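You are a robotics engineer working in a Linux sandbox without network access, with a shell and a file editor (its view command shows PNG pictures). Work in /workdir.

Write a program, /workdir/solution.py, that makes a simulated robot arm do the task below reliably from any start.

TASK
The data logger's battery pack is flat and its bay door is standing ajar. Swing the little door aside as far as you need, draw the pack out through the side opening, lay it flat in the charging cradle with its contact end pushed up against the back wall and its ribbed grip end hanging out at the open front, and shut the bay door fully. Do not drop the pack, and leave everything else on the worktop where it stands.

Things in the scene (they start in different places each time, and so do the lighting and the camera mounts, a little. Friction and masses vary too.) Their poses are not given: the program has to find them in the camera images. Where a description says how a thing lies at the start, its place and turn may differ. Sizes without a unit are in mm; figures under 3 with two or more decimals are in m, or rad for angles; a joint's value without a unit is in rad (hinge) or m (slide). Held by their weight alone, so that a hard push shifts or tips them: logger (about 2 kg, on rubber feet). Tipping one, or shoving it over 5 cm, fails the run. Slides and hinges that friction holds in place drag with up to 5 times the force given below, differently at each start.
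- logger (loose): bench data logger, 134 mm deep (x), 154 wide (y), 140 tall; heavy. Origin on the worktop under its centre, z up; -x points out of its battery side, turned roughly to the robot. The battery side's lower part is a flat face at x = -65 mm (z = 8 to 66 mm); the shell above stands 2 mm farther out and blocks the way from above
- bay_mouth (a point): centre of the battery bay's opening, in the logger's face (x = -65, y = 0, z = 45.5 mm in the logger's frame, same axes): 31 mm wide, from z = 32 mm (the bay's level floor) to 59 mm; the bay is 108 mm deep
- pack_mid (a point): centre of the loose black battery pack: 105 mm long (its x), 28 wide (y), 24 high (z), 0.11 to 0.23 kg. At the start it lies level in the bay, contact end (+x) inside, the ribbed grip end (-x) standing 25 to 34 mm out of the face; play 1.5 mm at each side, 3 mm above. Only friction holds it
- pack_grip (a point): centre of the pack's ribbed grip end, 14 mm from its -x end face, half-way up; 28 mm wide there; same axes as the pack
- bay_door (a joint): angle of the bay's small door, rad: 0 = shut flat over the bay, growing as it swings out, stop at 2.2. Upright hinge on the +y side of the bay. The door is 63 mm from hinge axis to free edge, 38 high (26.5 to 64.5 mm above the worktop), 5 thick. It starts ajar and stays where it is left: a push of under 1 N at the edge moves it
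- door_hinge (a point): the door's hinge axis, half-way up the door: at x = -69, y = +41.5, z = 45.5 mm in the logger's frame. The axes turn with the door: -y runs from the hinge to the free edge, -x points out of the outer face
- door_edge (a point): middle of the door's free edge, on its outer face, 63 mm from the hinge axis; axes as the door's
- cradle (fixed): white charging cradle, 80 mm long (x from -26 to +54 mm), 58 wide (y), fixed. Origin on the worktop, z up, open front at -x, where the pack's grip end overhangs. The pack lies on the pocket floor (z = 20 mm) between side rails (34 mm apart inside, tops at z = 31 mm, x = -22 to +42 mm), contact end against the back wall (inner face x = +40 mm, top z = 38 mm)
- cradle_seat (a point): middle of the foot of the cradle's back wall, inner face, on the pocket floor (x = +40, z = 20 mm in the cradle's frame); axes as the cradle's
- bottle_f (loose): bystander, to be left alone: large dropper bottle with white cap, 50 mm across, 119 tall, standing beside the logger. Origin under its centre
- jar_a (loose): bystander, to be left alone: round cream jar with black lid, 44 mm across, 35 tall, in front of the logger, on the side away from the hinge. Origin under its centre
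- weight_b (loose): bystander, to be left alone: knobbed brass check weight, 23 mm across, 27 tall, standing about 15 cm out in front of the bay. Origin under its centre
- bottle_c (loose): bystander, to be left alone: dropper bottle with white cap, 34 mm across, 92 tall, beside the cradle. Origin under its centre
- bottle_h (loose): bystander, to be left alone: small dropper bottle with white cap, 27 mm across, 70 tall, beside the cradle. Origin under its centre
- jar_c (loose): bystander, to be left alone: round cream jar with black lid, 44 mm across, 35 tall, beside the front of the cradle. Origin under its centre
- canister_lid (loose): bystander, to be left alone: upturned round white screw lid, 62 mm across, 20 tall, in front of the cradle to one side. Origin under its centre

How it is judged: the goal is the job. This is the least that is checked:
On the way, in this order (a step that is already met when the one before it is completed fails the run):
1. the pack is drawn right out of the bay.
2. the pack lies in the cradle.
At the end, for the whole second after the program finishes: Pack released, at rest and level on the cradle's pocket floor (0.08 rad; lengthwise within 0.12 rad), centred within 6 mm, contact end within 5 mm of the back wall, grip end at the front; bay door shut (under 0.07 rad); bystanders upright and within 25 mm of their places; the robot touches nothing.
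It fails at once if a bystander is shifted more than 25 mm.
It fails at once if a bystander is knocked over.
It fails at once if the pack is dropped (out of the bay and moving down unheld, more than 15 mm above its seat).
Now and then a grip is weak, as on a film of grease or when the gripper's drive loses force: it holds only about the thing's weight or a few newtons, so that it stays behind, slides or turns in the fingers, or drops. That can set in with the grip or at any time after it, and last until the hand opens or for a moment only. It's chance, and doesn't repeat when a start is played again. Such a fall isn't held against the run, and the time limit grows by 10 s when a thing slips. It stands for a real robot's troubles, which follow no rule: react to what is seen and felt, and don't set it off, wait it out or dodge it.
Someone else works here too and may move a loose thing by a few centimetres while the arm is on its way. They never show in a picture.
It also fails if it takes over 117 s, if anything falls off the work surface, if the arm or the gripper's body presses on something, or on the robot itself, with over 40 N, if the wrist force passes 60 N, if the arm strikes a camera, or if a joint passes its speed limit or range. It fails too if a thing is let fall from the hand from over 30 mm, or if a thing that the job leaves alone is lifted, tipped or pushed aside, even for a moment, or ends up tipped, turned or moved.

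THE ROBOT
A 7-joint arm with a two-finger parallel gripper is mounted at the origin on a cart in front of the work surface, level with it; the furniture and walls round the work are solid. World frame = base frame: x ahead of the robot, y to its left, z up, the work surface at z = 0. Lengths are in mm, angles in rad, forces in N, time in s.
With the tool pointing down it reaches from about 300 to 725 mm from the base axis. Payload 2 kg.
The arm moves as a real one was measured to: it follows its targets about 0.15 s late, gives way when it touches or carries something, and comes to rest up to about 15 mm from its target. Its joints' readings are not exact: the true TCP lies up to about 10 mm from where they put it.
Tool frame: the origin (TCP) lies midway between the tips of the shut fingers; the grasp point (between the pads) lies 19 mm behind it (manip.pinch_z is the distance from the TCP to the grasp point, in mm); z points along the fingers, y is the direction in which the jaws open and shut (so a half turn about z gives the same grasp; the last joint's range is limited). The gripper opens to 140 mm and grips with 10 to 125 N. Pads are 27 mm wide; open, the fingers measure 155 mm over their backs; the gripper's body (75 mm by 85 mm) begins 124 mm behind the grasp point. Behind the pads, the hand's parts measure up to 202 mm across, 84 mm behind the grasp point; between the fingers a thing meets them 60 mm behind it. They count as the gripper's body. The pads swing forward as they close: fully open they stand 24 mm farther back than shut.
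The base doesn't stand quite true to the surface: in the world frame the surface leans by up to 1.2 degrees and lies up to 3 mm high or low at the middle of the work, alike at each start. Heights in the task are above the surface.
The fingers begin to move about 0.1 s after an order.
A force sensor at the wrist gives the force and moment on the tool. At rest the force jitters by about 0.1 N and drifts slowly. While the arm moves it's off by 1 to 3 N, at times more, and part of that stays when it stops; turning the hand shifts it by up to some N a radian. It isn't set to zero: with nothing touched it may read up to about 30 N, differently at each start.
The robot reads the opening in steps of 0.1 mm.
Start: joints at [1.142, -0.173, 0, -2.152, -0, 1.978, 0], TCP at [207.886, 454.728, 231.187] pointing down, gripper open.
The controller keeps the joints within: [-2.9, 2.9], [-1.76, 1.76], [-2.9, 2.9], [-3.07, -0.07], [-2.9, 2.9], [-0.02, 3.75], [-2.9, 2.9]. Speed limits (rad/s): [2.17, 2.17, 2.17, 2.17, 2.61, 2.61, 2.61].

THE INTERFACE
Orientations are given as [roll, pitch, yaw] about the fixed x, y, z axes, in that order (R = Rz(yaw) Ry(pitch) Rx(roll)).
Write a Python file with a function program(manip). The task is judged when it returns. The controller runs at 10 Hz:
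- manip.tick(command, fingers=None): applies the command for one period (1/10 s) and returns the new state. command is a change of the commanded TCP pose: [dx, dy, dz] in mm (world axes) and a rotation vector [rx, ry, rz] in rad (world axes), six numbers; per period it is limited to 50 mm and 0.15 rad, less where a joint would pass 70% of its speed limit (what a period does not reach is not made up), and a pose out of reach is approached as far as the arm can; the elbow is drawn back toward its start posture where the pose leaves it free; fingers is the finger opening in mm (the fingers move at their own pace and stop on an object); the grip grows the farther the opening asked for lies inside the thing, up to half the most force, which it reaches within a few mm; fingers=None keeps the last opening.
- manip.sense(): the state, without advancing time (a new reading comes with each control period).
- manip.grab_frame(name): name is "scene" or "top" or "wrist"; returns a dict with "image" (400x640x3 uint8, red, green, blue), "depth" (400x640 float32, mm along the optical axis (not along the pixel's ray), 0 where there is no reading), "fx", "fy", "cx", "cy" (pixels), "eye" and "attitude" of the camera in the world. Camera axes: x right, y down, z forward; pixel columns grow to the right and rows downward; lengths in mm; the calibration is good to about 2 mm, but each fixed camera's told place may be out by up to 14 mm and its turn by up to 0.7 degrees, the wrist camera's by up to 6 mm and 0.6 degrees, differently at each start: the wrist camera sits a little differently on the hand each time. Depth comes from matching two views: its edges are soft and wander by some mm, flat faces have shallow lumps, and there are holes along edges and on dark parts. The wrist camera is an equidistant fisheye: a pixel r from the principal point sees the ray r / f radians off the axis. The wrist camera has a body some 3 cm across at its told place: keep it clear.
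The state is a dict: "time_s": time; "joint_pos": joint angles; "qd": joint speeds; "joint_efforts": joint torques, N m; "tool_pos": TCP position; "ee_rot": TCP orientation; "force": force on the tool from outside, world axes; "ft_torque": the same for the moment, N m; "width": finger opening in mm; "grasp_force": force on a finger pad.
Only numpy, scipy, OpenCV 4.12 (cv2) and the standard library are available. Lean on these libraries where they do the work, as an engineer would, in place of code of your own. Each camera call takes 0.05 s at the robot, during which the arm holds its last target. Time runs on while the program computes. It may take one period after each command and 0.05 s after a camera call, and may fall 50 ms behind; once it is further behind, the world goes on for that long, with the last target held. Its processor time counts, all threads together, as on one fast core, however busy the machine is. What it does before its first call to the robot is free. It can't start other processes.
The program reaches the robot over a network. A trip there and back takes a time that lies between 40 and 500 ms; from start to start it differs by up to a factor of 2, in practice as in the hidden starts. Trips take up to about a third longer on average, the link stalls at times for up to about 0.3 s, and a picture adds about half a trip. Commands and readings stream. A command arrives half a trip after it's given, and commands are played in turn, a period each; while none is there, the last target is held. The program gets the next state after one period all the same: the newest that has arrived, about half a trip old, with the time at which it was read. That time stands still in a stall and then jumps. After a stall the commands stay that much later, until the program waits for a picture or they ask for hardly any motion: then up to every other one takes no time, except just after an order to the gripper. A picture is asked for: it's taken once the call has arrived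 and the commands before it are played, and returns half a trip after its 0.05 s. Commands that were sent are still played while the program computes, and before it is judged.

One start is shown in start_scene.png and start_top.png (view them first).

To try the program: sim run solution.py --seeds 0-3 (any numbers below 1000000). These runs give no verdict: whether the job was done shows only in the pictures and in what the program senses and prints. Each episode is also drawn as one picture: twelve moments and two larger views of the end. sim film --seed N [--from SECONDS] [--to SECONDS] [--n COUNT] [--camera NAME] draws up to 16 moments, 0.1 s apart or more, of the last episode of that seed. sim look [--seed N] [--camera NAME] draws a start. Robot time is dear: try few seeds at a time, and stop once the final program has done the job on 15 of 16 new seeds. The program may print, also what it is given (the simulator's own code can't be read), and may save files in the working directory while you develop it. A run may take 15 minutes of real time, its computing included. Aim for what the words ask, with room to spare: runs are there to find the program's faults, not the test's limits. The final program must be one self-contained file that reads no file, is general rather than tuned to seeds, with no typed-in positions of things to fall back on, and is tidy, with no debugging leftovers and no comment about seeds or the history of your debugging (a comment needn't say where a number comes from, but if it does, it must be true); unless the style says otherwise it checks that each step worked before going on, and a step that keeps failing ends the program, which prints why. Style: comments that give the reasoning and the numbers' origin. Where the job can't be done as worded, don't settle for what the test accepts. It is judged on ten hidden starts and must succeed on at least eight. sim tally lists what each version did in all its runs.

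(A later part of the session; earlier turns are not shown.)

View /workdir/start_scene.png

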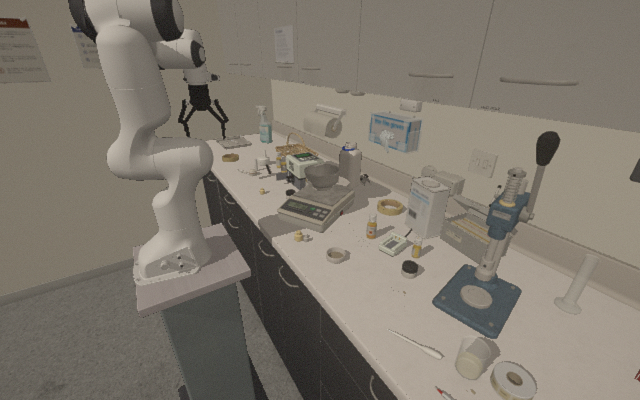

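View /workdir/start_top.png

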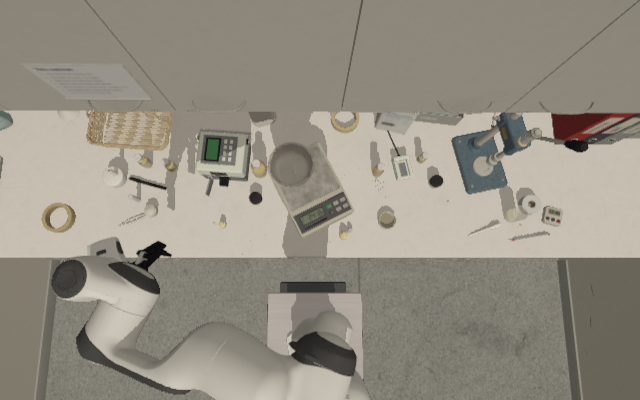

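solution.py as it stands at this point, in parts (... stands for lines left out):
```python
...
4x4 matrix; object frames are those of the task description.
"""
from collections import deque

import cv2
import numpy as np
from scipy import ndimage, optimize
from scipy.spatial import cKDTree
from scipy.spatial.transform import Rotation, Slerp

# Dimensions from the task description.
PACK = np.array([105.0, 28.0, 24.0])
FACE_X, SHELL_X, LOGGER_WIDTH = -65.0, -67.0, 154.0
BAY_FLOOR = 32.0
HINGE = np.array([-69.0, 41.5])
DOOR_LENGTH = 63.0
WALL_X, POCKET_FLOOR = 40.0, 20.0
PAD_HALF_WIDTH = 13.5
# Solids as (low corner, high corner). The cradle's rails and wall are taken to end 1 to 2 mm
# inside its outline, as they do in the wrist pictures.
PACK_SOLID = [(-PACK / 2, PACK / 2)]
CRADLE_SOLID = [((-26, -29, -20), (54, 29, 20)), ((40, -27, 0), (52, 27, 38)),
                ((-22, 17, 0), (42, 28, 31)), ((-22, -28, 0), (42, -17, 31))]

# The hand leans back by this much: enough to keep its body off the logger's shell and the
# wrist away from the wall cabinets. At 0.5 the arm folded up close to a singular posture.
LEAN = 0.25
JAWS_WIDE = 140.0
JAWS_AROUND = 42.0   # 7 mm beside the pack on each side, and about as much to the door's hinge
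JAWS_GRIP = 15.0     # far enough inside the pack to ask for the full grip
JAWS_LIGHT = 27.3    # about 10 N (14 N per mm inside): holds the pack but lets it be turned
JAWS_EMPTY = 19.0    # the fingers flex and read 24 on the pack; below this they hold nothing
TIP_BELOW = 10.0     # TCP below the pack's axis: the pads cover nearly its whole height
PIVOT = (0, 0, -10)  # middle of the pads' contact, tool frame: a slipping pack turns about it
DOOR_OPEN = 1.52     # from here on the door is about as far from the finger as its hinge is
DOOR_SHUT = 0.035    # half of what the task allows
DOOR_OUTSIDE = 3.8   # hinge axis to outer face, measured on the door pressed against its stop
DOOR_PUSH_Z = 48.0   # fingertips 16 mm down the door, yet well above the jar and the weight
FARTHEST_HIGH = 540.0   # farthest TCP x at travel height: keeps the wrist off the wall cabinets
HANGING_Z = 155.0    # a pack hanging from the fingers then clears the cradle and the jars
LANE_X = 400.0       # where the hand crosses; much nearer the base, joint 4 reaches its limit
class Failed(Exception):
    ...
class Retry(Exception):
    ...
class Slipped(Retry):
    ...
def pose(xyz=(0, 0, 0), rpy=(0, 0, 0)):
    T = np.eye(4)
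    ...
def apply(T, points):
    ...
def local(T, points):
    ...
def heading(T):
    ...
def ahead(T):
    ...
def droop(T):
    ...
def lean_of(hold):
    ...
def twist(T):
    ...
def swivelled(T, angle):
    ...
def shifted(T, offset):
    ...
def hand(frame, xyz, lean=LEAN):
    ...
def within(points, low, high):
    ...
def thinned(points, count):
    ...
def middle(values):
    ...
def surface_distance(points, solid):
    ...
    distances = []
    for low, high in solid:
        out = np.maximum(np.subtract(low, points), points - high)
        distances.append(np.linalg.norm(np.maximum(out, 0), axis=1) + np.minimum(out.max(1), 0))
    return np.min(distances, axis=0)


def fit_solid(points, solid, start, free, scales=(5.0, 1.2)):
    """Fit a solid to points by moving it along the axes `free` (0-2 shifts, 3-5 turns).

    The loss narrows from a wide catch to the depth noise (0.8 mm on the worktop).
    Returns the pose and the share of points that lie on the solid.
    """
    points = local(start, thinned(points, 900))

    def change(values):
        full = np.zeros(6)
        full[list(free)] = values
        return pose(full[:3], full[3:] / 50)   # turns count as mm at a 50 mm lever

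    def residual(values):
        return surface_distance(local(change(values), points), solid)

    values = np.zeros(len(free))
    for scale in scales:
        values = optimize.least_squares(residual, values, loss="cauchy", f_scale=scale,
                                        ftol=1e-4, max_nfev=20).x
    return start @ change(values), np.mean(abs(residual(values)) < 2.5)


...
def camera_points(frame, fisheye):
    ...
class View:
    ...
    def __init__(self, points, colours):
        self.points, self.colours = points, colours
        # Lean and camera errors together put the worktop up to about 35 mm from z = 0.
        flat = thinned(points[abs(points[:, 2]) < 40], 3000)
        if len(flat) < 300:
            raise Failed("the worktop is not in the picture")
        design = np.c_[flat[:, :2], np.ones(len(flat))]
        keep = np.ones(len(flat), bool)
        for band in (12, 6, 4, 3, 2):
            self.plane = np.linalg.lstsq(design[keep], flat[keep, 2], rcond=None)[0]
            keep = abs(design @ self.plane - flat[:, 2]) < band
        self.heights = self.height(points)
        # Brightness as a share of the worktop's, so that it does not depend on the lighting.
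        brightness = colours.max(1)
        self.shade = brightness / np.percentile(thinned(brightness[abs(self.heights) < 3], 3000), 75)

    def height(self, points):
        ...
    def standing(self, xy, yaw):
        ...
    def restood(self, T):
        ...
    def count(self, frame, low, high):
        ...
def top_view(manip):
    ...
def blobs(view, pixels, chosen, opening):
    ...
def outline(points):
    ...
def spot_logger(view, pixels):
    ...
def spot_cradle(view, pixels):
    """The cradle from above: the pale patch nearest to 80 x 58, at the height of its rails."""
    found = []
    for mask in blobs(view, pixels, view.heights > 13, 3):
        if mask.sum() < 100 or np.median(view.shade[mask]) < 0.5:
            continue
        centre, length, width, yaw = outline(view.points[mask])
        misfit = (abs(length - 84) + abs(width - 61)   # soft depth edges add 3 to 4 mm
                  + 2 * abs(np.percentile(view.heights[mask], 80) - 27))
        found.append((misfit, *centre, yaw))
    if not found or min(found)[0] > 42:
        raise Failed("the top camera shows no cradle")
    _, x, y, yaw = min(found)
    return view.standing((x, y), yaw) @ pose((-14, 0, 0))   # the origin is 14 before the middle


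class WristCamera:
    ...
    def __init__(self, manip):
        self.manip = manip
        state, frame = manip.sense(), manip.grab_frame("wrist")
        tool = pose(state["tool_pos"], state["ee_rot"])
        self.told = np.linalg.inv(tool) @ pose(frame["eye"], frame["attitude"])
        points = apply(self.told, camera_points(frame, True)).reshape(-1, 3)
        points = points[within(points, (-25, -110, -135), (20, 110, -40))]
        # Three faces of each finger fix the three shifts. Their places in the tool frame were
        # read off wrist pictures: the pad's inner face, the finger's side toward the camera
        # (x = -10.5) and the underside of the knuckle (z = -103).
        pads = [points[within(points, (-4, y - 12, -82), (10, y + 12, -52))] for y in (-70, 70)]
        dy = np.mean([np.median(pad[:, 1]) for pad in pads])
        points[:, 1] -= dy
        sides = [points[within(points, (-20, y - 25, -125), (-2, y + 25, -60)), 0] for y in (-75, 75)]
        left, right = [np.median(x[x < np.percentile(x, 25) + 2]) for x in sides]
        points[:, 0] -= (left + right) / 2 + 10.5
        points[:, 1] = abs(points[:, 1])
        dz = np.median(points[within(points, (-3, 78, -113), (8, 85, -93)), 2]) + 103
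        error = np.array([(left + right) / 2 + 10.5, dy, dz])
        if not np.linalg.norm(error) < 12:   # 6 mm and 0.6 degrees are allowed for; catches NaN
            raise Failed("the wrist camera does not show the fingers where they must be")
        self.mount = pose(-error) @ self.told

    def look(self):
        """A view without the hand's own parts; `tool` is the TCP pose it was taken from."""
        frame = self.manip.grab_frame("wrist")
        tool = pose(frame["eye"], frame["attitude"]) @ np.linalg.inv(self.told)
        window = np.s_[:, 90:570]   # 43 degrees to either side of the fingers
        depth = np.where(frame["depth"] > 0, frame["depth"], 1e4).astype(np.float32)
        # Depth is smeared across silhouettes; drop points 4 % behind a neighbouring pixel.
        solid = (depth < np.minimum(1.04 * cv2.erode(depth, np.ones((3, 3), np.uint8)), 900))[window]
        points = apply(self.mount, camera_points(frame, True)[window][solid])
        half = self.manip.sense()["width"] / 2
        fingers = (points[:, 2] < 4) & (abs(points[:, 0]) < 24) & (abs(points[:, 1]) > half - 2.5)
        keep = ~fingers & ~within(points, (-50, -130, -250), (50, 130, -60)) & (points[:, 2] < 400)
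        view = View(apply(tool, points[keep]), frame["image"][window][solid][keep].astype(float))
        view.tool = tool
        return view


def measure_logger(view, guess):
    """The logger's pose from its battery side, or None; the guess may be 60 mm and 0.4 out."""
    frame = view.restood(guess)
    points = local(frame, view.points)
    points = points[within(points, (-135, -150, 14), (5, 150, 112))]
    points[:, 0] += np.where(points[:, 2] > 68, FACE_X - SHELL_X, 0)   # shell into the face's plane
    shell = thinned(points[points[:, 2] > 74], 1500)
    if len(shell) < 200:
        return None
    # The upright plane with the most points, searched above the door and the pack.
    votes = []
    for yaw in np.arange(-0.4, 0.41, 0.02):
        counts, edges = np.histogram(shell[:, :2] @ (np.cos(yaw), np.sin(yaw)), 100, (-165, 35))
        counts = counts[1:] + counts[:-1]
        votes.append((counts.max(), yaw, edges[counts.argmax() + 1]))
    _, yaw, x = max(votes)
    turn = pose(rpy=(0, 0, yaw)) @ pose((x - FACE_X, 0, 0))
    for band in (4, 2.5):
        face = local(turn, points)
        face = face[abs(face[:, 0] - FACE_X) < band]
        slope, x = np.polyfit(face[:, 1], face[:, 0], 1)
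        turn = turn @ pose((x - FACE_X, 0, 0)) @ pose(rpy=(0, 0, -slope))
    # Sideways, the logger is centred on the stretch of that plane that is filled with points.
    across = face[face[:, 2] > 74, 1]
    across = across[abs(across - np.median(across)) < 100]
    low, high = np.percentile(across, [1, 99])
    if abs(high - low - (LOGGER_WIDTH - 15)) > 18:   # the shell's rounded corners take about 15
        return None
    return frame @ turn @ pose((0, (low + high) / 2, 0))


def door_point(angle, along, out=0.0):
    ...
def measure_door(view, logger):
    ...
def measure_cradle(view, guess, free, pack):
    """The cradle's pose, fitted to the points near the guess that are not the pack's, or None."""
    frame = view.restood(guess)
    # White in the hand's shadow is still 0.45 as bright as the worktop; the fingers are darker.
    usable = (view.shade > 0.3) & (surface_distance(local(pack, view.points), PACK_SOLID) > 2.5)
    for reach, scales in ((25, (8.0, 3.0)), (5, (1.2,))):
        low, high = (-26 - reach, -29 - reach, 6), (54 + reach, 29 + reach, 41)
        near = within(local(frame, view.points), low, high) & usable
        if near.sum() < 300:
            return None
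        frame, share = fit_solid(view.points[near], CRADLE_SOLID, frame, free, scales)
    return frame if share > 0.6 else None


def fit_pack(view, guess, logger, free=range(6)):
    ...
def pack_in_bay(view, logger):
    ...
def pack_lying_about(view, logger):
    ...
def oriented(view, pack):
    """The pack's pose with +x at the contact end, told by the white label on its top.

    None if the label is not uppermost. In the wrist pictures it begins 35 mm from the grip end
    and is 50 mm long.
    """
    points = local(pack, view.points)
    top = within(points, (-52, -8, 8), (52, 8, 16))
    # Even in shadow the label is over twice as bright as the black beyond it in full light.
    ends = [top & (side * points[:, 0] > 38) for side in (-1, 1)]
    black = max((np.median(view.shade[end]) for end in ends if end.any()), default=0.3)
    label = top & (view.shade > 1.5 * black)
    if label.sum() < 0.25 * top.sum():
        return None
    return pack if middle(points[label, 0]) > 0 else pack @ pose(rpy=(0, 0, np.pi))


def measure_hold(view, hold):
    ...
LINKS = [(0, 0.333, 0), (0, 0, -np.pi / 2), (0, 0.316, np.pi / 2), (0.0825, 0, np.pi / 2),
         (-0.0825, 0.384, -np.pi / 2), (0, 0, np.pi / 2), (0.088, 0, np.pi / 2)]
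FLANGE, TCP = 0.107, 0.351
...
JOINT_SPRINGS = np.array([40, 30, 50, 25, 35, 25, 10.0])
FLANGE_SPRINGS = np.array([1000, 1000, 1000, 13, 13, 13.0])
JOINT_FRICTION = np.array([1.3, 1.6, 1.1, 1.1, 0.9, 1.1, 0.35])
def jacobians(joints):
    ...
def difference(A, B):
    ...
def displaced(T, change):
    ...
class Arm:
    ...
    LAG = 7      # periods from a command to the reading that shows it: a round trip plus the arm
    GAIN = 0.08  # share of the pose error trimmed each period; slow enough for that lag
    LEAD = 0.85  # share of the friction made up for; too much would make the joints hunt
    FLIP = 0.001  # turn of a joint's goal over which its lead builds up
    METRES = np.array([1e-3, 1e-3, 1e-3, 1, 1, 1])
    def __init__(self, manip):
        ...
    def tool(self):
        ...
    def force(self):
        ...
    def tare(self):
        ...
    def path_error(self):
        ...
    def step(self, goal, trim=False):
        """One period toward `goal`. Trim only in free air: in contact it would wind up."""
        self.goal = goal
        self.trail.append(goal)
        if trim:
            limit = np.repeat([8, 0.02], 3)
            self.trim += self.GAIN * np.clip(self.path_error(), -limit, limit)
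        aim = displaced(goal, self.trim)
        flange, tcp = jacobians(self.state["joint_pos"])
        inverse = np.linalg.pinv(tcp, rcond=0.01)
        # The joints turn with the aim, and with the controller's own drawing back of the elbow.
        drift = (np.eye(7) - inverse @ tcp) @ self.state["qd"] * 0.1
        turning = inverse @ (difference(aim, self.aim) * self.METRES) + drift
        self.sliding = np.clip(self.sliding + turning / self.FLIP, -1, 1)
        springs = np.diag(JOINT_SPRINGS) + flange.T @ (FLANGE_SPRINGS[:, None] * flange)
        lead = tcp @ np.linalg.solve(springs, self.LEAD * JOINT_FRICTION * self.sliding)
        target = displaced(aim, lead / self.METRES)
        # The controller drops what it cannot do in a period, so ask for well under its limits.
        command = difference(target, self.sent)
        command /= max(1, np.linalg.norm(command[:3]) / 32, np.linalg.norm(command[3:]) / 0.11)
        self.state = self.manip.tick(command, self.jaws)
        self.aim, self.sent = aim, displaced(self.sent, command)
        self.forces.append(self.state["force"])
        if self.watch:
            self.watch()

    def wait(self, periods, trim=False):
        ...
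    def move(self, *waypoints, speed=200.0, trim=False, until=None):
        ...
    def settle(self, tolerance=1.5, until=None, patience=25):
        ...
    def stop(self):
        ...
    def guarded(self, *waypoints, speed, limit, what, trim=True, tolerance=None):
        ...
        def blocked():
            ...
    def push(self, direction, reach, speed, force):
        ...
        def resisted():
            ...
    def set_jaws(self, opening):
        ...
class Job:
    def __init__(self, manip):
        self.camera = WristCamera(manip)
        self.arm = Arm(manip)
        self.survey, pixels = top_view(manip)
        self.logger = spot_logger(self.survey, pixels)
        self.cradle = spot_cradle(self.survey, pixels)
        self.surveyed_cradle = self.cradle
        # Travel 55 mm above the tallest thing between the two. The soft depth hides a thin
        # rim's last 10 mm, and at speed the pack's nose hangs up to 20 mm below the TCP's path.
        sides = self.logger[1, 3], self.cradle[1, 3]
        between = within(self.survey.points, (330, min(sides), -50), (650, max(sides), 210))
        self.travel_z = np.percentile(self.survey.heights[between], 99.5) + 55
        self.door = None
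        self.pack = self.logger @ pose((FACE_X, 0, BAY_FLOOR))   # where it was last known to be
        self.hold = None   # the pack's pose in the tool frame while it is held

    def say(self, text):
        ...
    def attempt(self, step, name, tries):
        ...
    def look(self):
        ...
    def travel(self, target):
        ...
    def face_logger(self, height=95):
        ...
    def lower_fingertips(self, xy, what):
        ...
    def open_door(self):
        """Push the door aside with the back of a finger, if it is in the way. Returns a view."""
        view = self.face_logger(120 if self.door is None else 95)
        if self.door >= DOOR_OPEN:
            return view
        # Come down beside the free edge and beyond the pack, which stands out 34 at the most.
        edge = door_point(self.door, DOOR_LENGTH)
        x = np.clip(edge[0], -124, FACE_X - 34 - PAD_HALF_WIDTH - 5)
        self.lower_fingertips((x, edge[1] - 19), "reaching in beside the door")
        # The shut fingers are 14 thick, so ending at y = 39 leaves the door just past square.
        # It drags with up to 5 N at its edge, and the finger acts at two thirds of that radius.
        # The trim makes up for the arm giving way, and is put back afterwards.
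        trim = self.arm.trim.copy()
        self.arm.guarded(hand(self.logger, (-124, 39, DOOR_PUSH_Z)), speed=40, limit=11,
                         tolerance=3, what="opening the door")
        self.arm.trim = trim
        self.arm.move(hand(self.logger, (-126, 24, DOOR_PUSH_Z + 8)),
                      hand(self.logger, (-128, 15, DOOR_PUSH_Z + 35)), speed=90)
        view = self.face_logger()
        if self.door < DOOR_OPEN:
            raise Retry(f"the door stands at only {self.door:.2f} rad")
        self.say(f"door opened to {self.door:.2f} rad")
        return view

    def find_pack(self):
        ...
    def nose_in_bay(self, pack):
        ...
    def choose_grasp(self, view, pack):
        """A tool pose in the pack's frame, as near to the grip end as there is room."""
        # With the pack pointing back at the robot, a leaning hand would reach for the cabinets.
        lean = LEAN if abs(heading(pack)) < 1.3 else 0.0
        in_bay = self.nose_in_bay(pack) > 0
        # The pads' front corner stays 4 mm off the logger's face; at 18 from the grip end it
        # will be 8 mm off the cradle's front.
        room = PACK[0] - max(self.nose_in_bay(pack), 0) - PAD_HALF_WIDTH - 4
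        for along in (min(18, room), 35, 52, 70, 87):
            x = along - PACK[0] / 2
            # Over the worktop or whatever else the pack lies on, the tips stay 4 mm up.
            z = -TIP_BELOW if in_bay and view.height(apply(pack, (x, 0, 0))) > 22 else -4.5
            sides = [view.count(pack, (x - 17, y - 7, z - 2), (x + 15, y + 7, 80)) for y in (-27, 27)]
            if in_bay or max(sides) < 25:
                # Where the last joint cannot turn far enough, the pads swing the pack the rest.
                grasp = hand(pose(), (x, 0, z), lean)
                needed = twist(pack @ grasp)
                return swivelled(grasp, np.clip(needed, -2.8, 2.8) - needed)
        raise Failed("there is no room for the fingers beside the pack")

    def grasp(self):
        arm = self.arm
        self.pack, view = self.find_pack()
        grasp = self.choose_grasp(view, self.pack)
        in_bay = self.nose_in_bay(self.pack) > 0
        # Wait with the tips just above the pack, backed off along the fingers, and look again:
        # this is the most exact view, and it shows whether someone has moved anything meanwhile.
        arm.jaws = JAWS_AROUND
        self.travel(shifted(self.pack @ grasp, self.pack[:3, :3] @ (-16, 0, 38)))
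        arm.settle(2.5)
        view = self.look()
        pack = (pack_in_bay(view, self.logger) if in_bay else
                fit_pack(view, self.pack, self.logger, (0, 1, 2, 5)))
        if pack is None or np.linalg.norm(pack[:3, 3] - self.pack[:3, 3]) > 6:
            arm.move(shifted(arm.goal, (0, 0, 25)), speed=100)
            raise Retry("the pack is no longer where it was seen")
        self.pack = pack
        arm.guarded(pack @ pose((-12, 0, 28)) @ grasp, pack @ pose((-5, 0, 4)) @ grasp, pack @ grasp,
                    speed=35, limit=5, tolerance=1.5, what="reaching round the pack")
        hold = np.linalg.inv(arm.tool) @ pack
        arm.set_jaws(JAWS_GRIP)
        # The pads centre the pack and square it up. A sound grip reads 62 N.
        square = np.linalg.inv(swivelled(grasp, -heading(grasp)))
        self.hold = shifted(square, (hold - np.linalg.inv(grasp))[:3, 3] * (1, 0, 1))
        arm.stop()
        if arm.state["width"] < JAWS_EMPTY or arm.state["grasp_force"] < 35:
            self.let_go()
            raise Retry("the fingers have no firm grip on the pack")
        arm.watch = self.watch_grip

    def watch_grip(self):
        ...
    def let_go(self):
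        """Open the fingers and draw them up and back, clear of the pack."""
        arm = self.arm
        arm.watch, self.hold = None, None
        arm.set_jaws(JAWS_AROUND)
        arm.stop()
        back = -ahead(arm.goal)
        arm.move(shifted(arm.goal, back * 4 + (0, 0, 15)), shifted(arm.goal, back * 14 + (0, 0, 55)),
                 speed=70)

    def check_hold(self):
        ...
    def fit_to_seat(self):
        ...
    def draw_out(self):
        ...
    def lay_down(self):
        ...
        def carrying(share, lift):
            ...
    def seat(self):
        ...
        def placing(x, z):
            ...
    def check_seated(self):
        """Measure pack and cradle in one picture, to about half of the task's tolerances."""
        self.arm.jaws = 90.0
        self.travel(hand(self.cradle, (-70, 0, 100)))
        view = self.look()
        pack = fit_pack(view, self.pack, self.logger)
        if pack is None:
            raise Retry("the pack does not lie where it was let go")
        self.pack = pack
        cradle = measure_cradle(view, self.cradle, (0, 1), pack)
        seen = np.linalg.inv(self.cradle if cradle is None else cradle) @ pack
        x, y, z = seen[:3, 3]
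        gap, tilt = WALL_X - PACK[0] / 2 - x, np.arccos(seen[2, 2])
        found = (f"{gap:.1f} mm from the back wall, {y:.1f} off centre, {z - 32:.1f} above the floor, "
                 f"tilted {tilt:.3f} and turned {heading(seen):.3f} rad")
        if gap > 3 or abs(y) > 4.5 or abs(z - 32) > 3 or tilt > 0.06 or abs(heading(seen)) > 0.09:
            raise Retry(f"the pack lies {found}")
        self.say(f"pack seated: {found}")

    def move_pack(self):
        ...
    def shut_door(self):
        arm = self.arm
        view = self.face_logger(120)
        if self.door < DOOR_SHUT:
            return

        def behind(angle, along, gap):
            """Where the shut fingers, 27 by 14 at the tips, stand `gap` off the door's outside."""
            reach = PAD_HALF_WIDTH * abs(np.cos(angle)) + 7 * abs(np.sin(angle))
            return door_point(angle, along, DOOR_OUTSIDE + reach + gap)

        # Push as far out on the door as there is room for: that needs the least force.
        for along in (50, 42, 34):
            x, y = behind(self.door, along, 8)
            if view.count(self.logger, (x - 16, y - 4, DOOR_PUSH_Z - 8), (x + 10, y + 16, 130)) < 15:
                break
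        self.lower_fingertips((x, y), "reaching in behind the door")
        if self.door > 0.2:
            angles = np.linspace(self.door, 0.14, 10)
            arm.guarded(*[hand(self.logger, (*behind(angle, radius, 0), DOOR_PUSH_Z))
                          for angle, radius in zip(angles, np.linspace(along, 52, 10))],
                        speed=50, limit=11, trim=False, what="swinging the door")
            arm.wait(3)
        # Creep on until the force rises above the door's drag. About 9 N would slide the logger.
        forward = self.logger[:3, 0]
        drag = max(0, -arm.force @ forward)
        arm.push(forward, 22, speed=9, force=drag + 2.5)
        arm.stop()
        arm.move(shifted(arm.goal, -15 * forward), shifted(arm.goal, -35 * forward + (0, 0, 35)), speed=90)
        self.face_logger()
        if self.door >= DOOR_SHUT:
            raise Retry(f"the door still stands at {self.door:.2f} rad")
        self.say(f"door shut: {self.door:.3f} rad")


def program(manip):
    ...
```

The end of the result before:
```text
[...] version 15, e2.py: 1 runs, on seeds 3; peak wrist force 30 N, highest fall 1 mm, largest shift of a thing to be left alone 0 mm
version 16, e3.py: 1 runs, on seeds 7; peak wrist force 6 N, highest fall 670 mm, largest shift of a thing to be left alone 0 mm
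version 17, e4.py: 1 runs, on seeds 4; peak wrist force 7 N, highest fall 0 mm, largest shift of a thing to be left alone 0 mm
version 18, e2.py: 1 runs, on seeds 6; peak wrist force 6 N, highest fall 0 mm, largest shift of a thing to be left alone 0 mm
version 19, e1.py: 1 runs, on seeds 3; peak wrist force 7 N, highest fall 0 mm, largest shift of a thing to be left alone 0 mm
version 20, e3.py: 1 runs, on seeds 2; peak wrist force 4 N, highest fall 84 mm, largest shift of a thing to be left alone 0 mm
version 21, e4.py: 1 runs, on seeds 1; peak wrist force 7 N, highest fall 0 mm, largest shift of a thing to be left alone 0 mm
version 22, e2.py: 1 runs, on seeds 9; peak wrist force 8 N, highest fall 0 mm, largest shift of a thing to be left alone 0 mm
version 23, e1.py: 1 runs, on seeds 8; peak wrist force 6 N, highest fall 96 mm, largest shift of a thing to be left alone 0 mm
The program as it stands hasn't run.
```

```bash
cd /workdir && cat > ed.py <<'EOF'
def sub(fn, pairs):
    s=open(fn).read()
    for a,b in pairs:
        assert s.count(a)==1,(fn,a,s.count(a))
        s=s.replace(a,b)
    open(fn,'w').write(s)
sub('p_head.py',[
("from scipy.spatial import cKDTree\n",""),
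("wrist away from the wall cabinets. At 0.5 the arm folded up close to a singular posture.","wrist away from the wall cabinets. Much more would fold the arm toward a singular posture."),
("# about 10 N (14 N per mm inside): holds the pack but lets it be turned","# asks for about 12 N: holds the pack but lets it be turned"),
("the fingers flex and read 24 on the pack; below this they hold nothing","the fingers flex and read 24 to 25 on the pack; below this they hold nothing"),
("free, scales=(5.0, 1.2)):","free, scales):"),
("The loss narrows from a wide catch to the depth noise (0.8 mm on the worktop).","`scales` narrow the loss from a wide catch toward the depth noise (0.8 mm on the worktop)."),
("""        self.shade = brightness / np.percentile(thinned(brightness[abs(self.heights) < 3], 3000), 75)
""","""        worktop = thinned(brightness[abs(self.heights) < 3], 3000)
        self.shade = brightness / np.percentile(worktop, 75)
"""),
("np.median(view.shade[mask]) < 0.5:","np.median(view.shade[mask]) < 0.35:   # it may lie in shadow"),
("""        sides = [points[within(points, (-20, y - 25, -125), (-2, y + 25, -60)), 0] for y in (-75, 75)]
""","""        sides = [points[within(points, (-20, y - 25, -125), (-2, y + 25, -60)), 0]
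                 for y in (-75, 75)]
"""),
("""        solid = (depth < np.minimum(1.04 * cv2.erode(depth, np.ones((3, 3), np.uint8)), 900))[window]
""","""        nearest = cv2.erode(depth, np.ones((3, 3), np.uint8))
        solid = (depth < np.minimum(1.04 * nearest, 900))[window]
"""),
("(LOGGER_WIDTH - 15)) > 18:   # the shell's rounded corners take about 15","(LOGGER_WIDTH - 14)) > 12:   # the shell's rounded corners take about 14"),
("the label is over twice as bright","the label is about twice as bright"),
])
sub('p_arm.py',[
("Trim only in free air: in contact it would wind up.","The trim winds up in contact, so callers choose when."),
])
sub('p_job.py',[
("""The soft depth hides a thin
        # rim's last 10 mm, and at speed the pack's nose hangs up to 20 mm below the TCP's path.""","""That allows for the coarse
        # survey, and for the pack's nose, which at speed hangs up to 20 mm below the TCP's path."""),
("The shut fingers are 14 thick","The shut fingers are about 15 thick"),
("so ending at y = 39 leaves the door just past square.","so at y = 39 they leave the door just past square."),
("""            sides = [view.count(pack, (x - 17, y - 7, z - 2), (x + 15, y + 7, 80)) for y in (-27, 27)]
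""","""            sides = [view.count(pack, (x - 17, y - 7, z - 2), (x + 15, y + 7, 80))
                     for y in (-27, 27)]
"""),
("""        arm.guarded(pack @ pose((-12, 0, 28)) @ grasp, pack @ pose((-5, 0, 4)) @ grasp, pack @ grasp,
                    speed=35, limit=5, tolerance=1.5, what="reaching round the pack")
""","""        approach = [pack @ pose(offset) @ grasp for offset in ((-12, 0, 28), (-5, 0, 4), (0, 0, 0))]
        arm.guarded(*approach, speed=35, limit=5, tolerance=1.5, what="reaching round the pack")
"""),
("""        arm.move(shifted(arm.goal, back * 4 + (0, 0, 15)), shifted(arm.goal, back * 14 + (0, 0, 55)),
                 speed=70)
""","""        arm.move(shifted(arm.goal, back * 4 + (0, 0, 15)),
                 shifted(arm.goal, back * 14 + (0, 0, 55)), speed=70)
"""),
("""        found = (f"{gap:.1f} mm from the back wall, {y:.1f} off centre, {z - 32:.1f} above the floor, "
                 f"tilted {tilt:.3f} and turned {heading(seen):.3f} rad")
        if gap > 3 or abs(y) > 4.5 or abs(z - 32) > 3 or""","""        z -= POCKET_FLOOR + PACK[2] / 2
        found = (f"{gap:.1f} mm from the back wall, {y:.1f} off centre, {z:.1f} above the floor, "
                 f"tilted {tilt:.3f} and turned {heading(seen):.3f} rad")
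        if gap > 3 or abs(y) > 4.5 or abs(z) > 3 or"""),
('''"""Measure pack and cradle in one picture, to about half of the task's tolerances."""''','''"""Measure pack and cradle in one picture, and ask for three quarters of the tolerances."""'''),
("27 by 14 at the tips","27 by 15 at the tips"),
("+ 7 * abs(np.sin(angle))","+ 7.5 * abs(np.sin(angle))"),
("""            if view.count(self.logger, (x - 16, y - 4, DOOR_PUSH_Z - 8), (x + 10, y + 16, 130)) < 15:
""","""            room = (x - 16, y - 4, DOOR_PUSH_Z - 8), (x + 10, y + 16, 130)
            if view.count(self.logger, *room) < 15:
"""),
("Creep on until the force rises above the door's drag. About 9 N would slide the logger.","Creep on until the force rises just above the door's drag: only weight holds the logger."),
("""        arm.move(shifted(arm.goal, -15 * forward), shifted(arm.goal, -35 * forward + (0, 0, 35)), speed=90)
""","""        arm.move(shifted(arm.goal, -15 * forward), shifted(arm.goal, -35 * forward + (0, 0, 35)),
                 speed=90)
"""),
])
EOF
python ed.py && sed -i 's/and ask for three quarters of the tolerances\./against limits tighter than the task'"'"'s./' p_job.py && cat p_head.py p_arm.py p_job.py | grep -v DBG > solution.py; awk 'length>100{print FILENAME": "FNR": "length": "$0}' solution.py; python -m pyflakes solution.py 2>&1 | head; grep -n "fit_solid(" solution.py; sim run solution.py --seeds 100-103
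```

```text
137:def fit_solid(points, solid, start, free, scales):
383:        frame, share = fit_solid(view.points[near], CRADLE_SOLID, frame, free, scales)
397:        guess, share = fit_solid(view.points[near], PACK_SOLID, guess, free, (margin / 3,))
493:    hold, share = fit_solid(points, PACK_SOLID, best, (0, 2, 4), (1.2,))
seed 100: ran (50.72 s, 0.72 s of it while the program computed)
  peaks (forces smoothed over 0.04 s; joint_speed as a share of its limit): {'wrist_N': 5.92, 'joint_speed': 0.45}
  printed:
     33.3 s  pack seated: 0.2 mm from the back wall, 1.9 off centre, 0.2 above the floor, tilted 0.003 and turned -0.008 rad
     48.9 s  door shut: 0.012 rad
     48.9 s  done
seed 101: ran (61.38 s, 0.65 s of it while the program computed)
  peaks (forces smoothed over 0.04 s; joint_speed as a share of its limit): {'wrist_N': 6.22, 'joint_speed': 0.36}
  printed:
     12.8 s  door opened to 1.78 rad
     43.6 s  pack seated: 0.6 mm from the back wall, -2.1 off centre, 0.1 above the floor, tilted 0.009 and turned -0.005 rad
     59.4 s  door shut: 0.005 rad
     59.4 s  done
seed 102: ran (58.33 s, 0.64 s of it while the program computed)
  peaks (forces smoothed over 0.04 s; joint_speed as a share of its limit): {'wrist_N': 7.39, 'joint_speed': 0.34}
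  printed:
     10.9 s  door opened to 1.63 rad
     41.7 s  pack seated: 0.8 mm from the back wall, 1.4 off centre, -0.1 above the floor, tilted 0.008 and turned 0.046 rad
     56.4 s  door shut: 0.009 rad
     56.4 s  done
seed 103: ran (49.58 s, 0.72 s of it while the program computed)
  peaks (forces smoothed over 0.04 s; joint_speed as a share of its limit): {'wrist_N': 6.83, 'joint_speed': 0.35}
  printed:
     32.8 s  pack seated: 1.4 mm from the back wall, -2.2 off centre, -0.1 above the floor, tilted 0.003 and turned -0.002 rad
     47.8 s  door shut: 0.004 rad
     47.8 s  done
seed 100 drawn, picture: /workdir/pics/film_44_100.png
seed 101 drawn, picture: /workdir/pics/film_44_101.png
seed 102 drawn, picture: /workdir/pics/film_44_102.png
seed 103 drawn, picture: /workdir/pics/film_44_103.png
4 run
```

View /workdir/pics/film_44_100.png

View /workdir/pics/film_44_102.png

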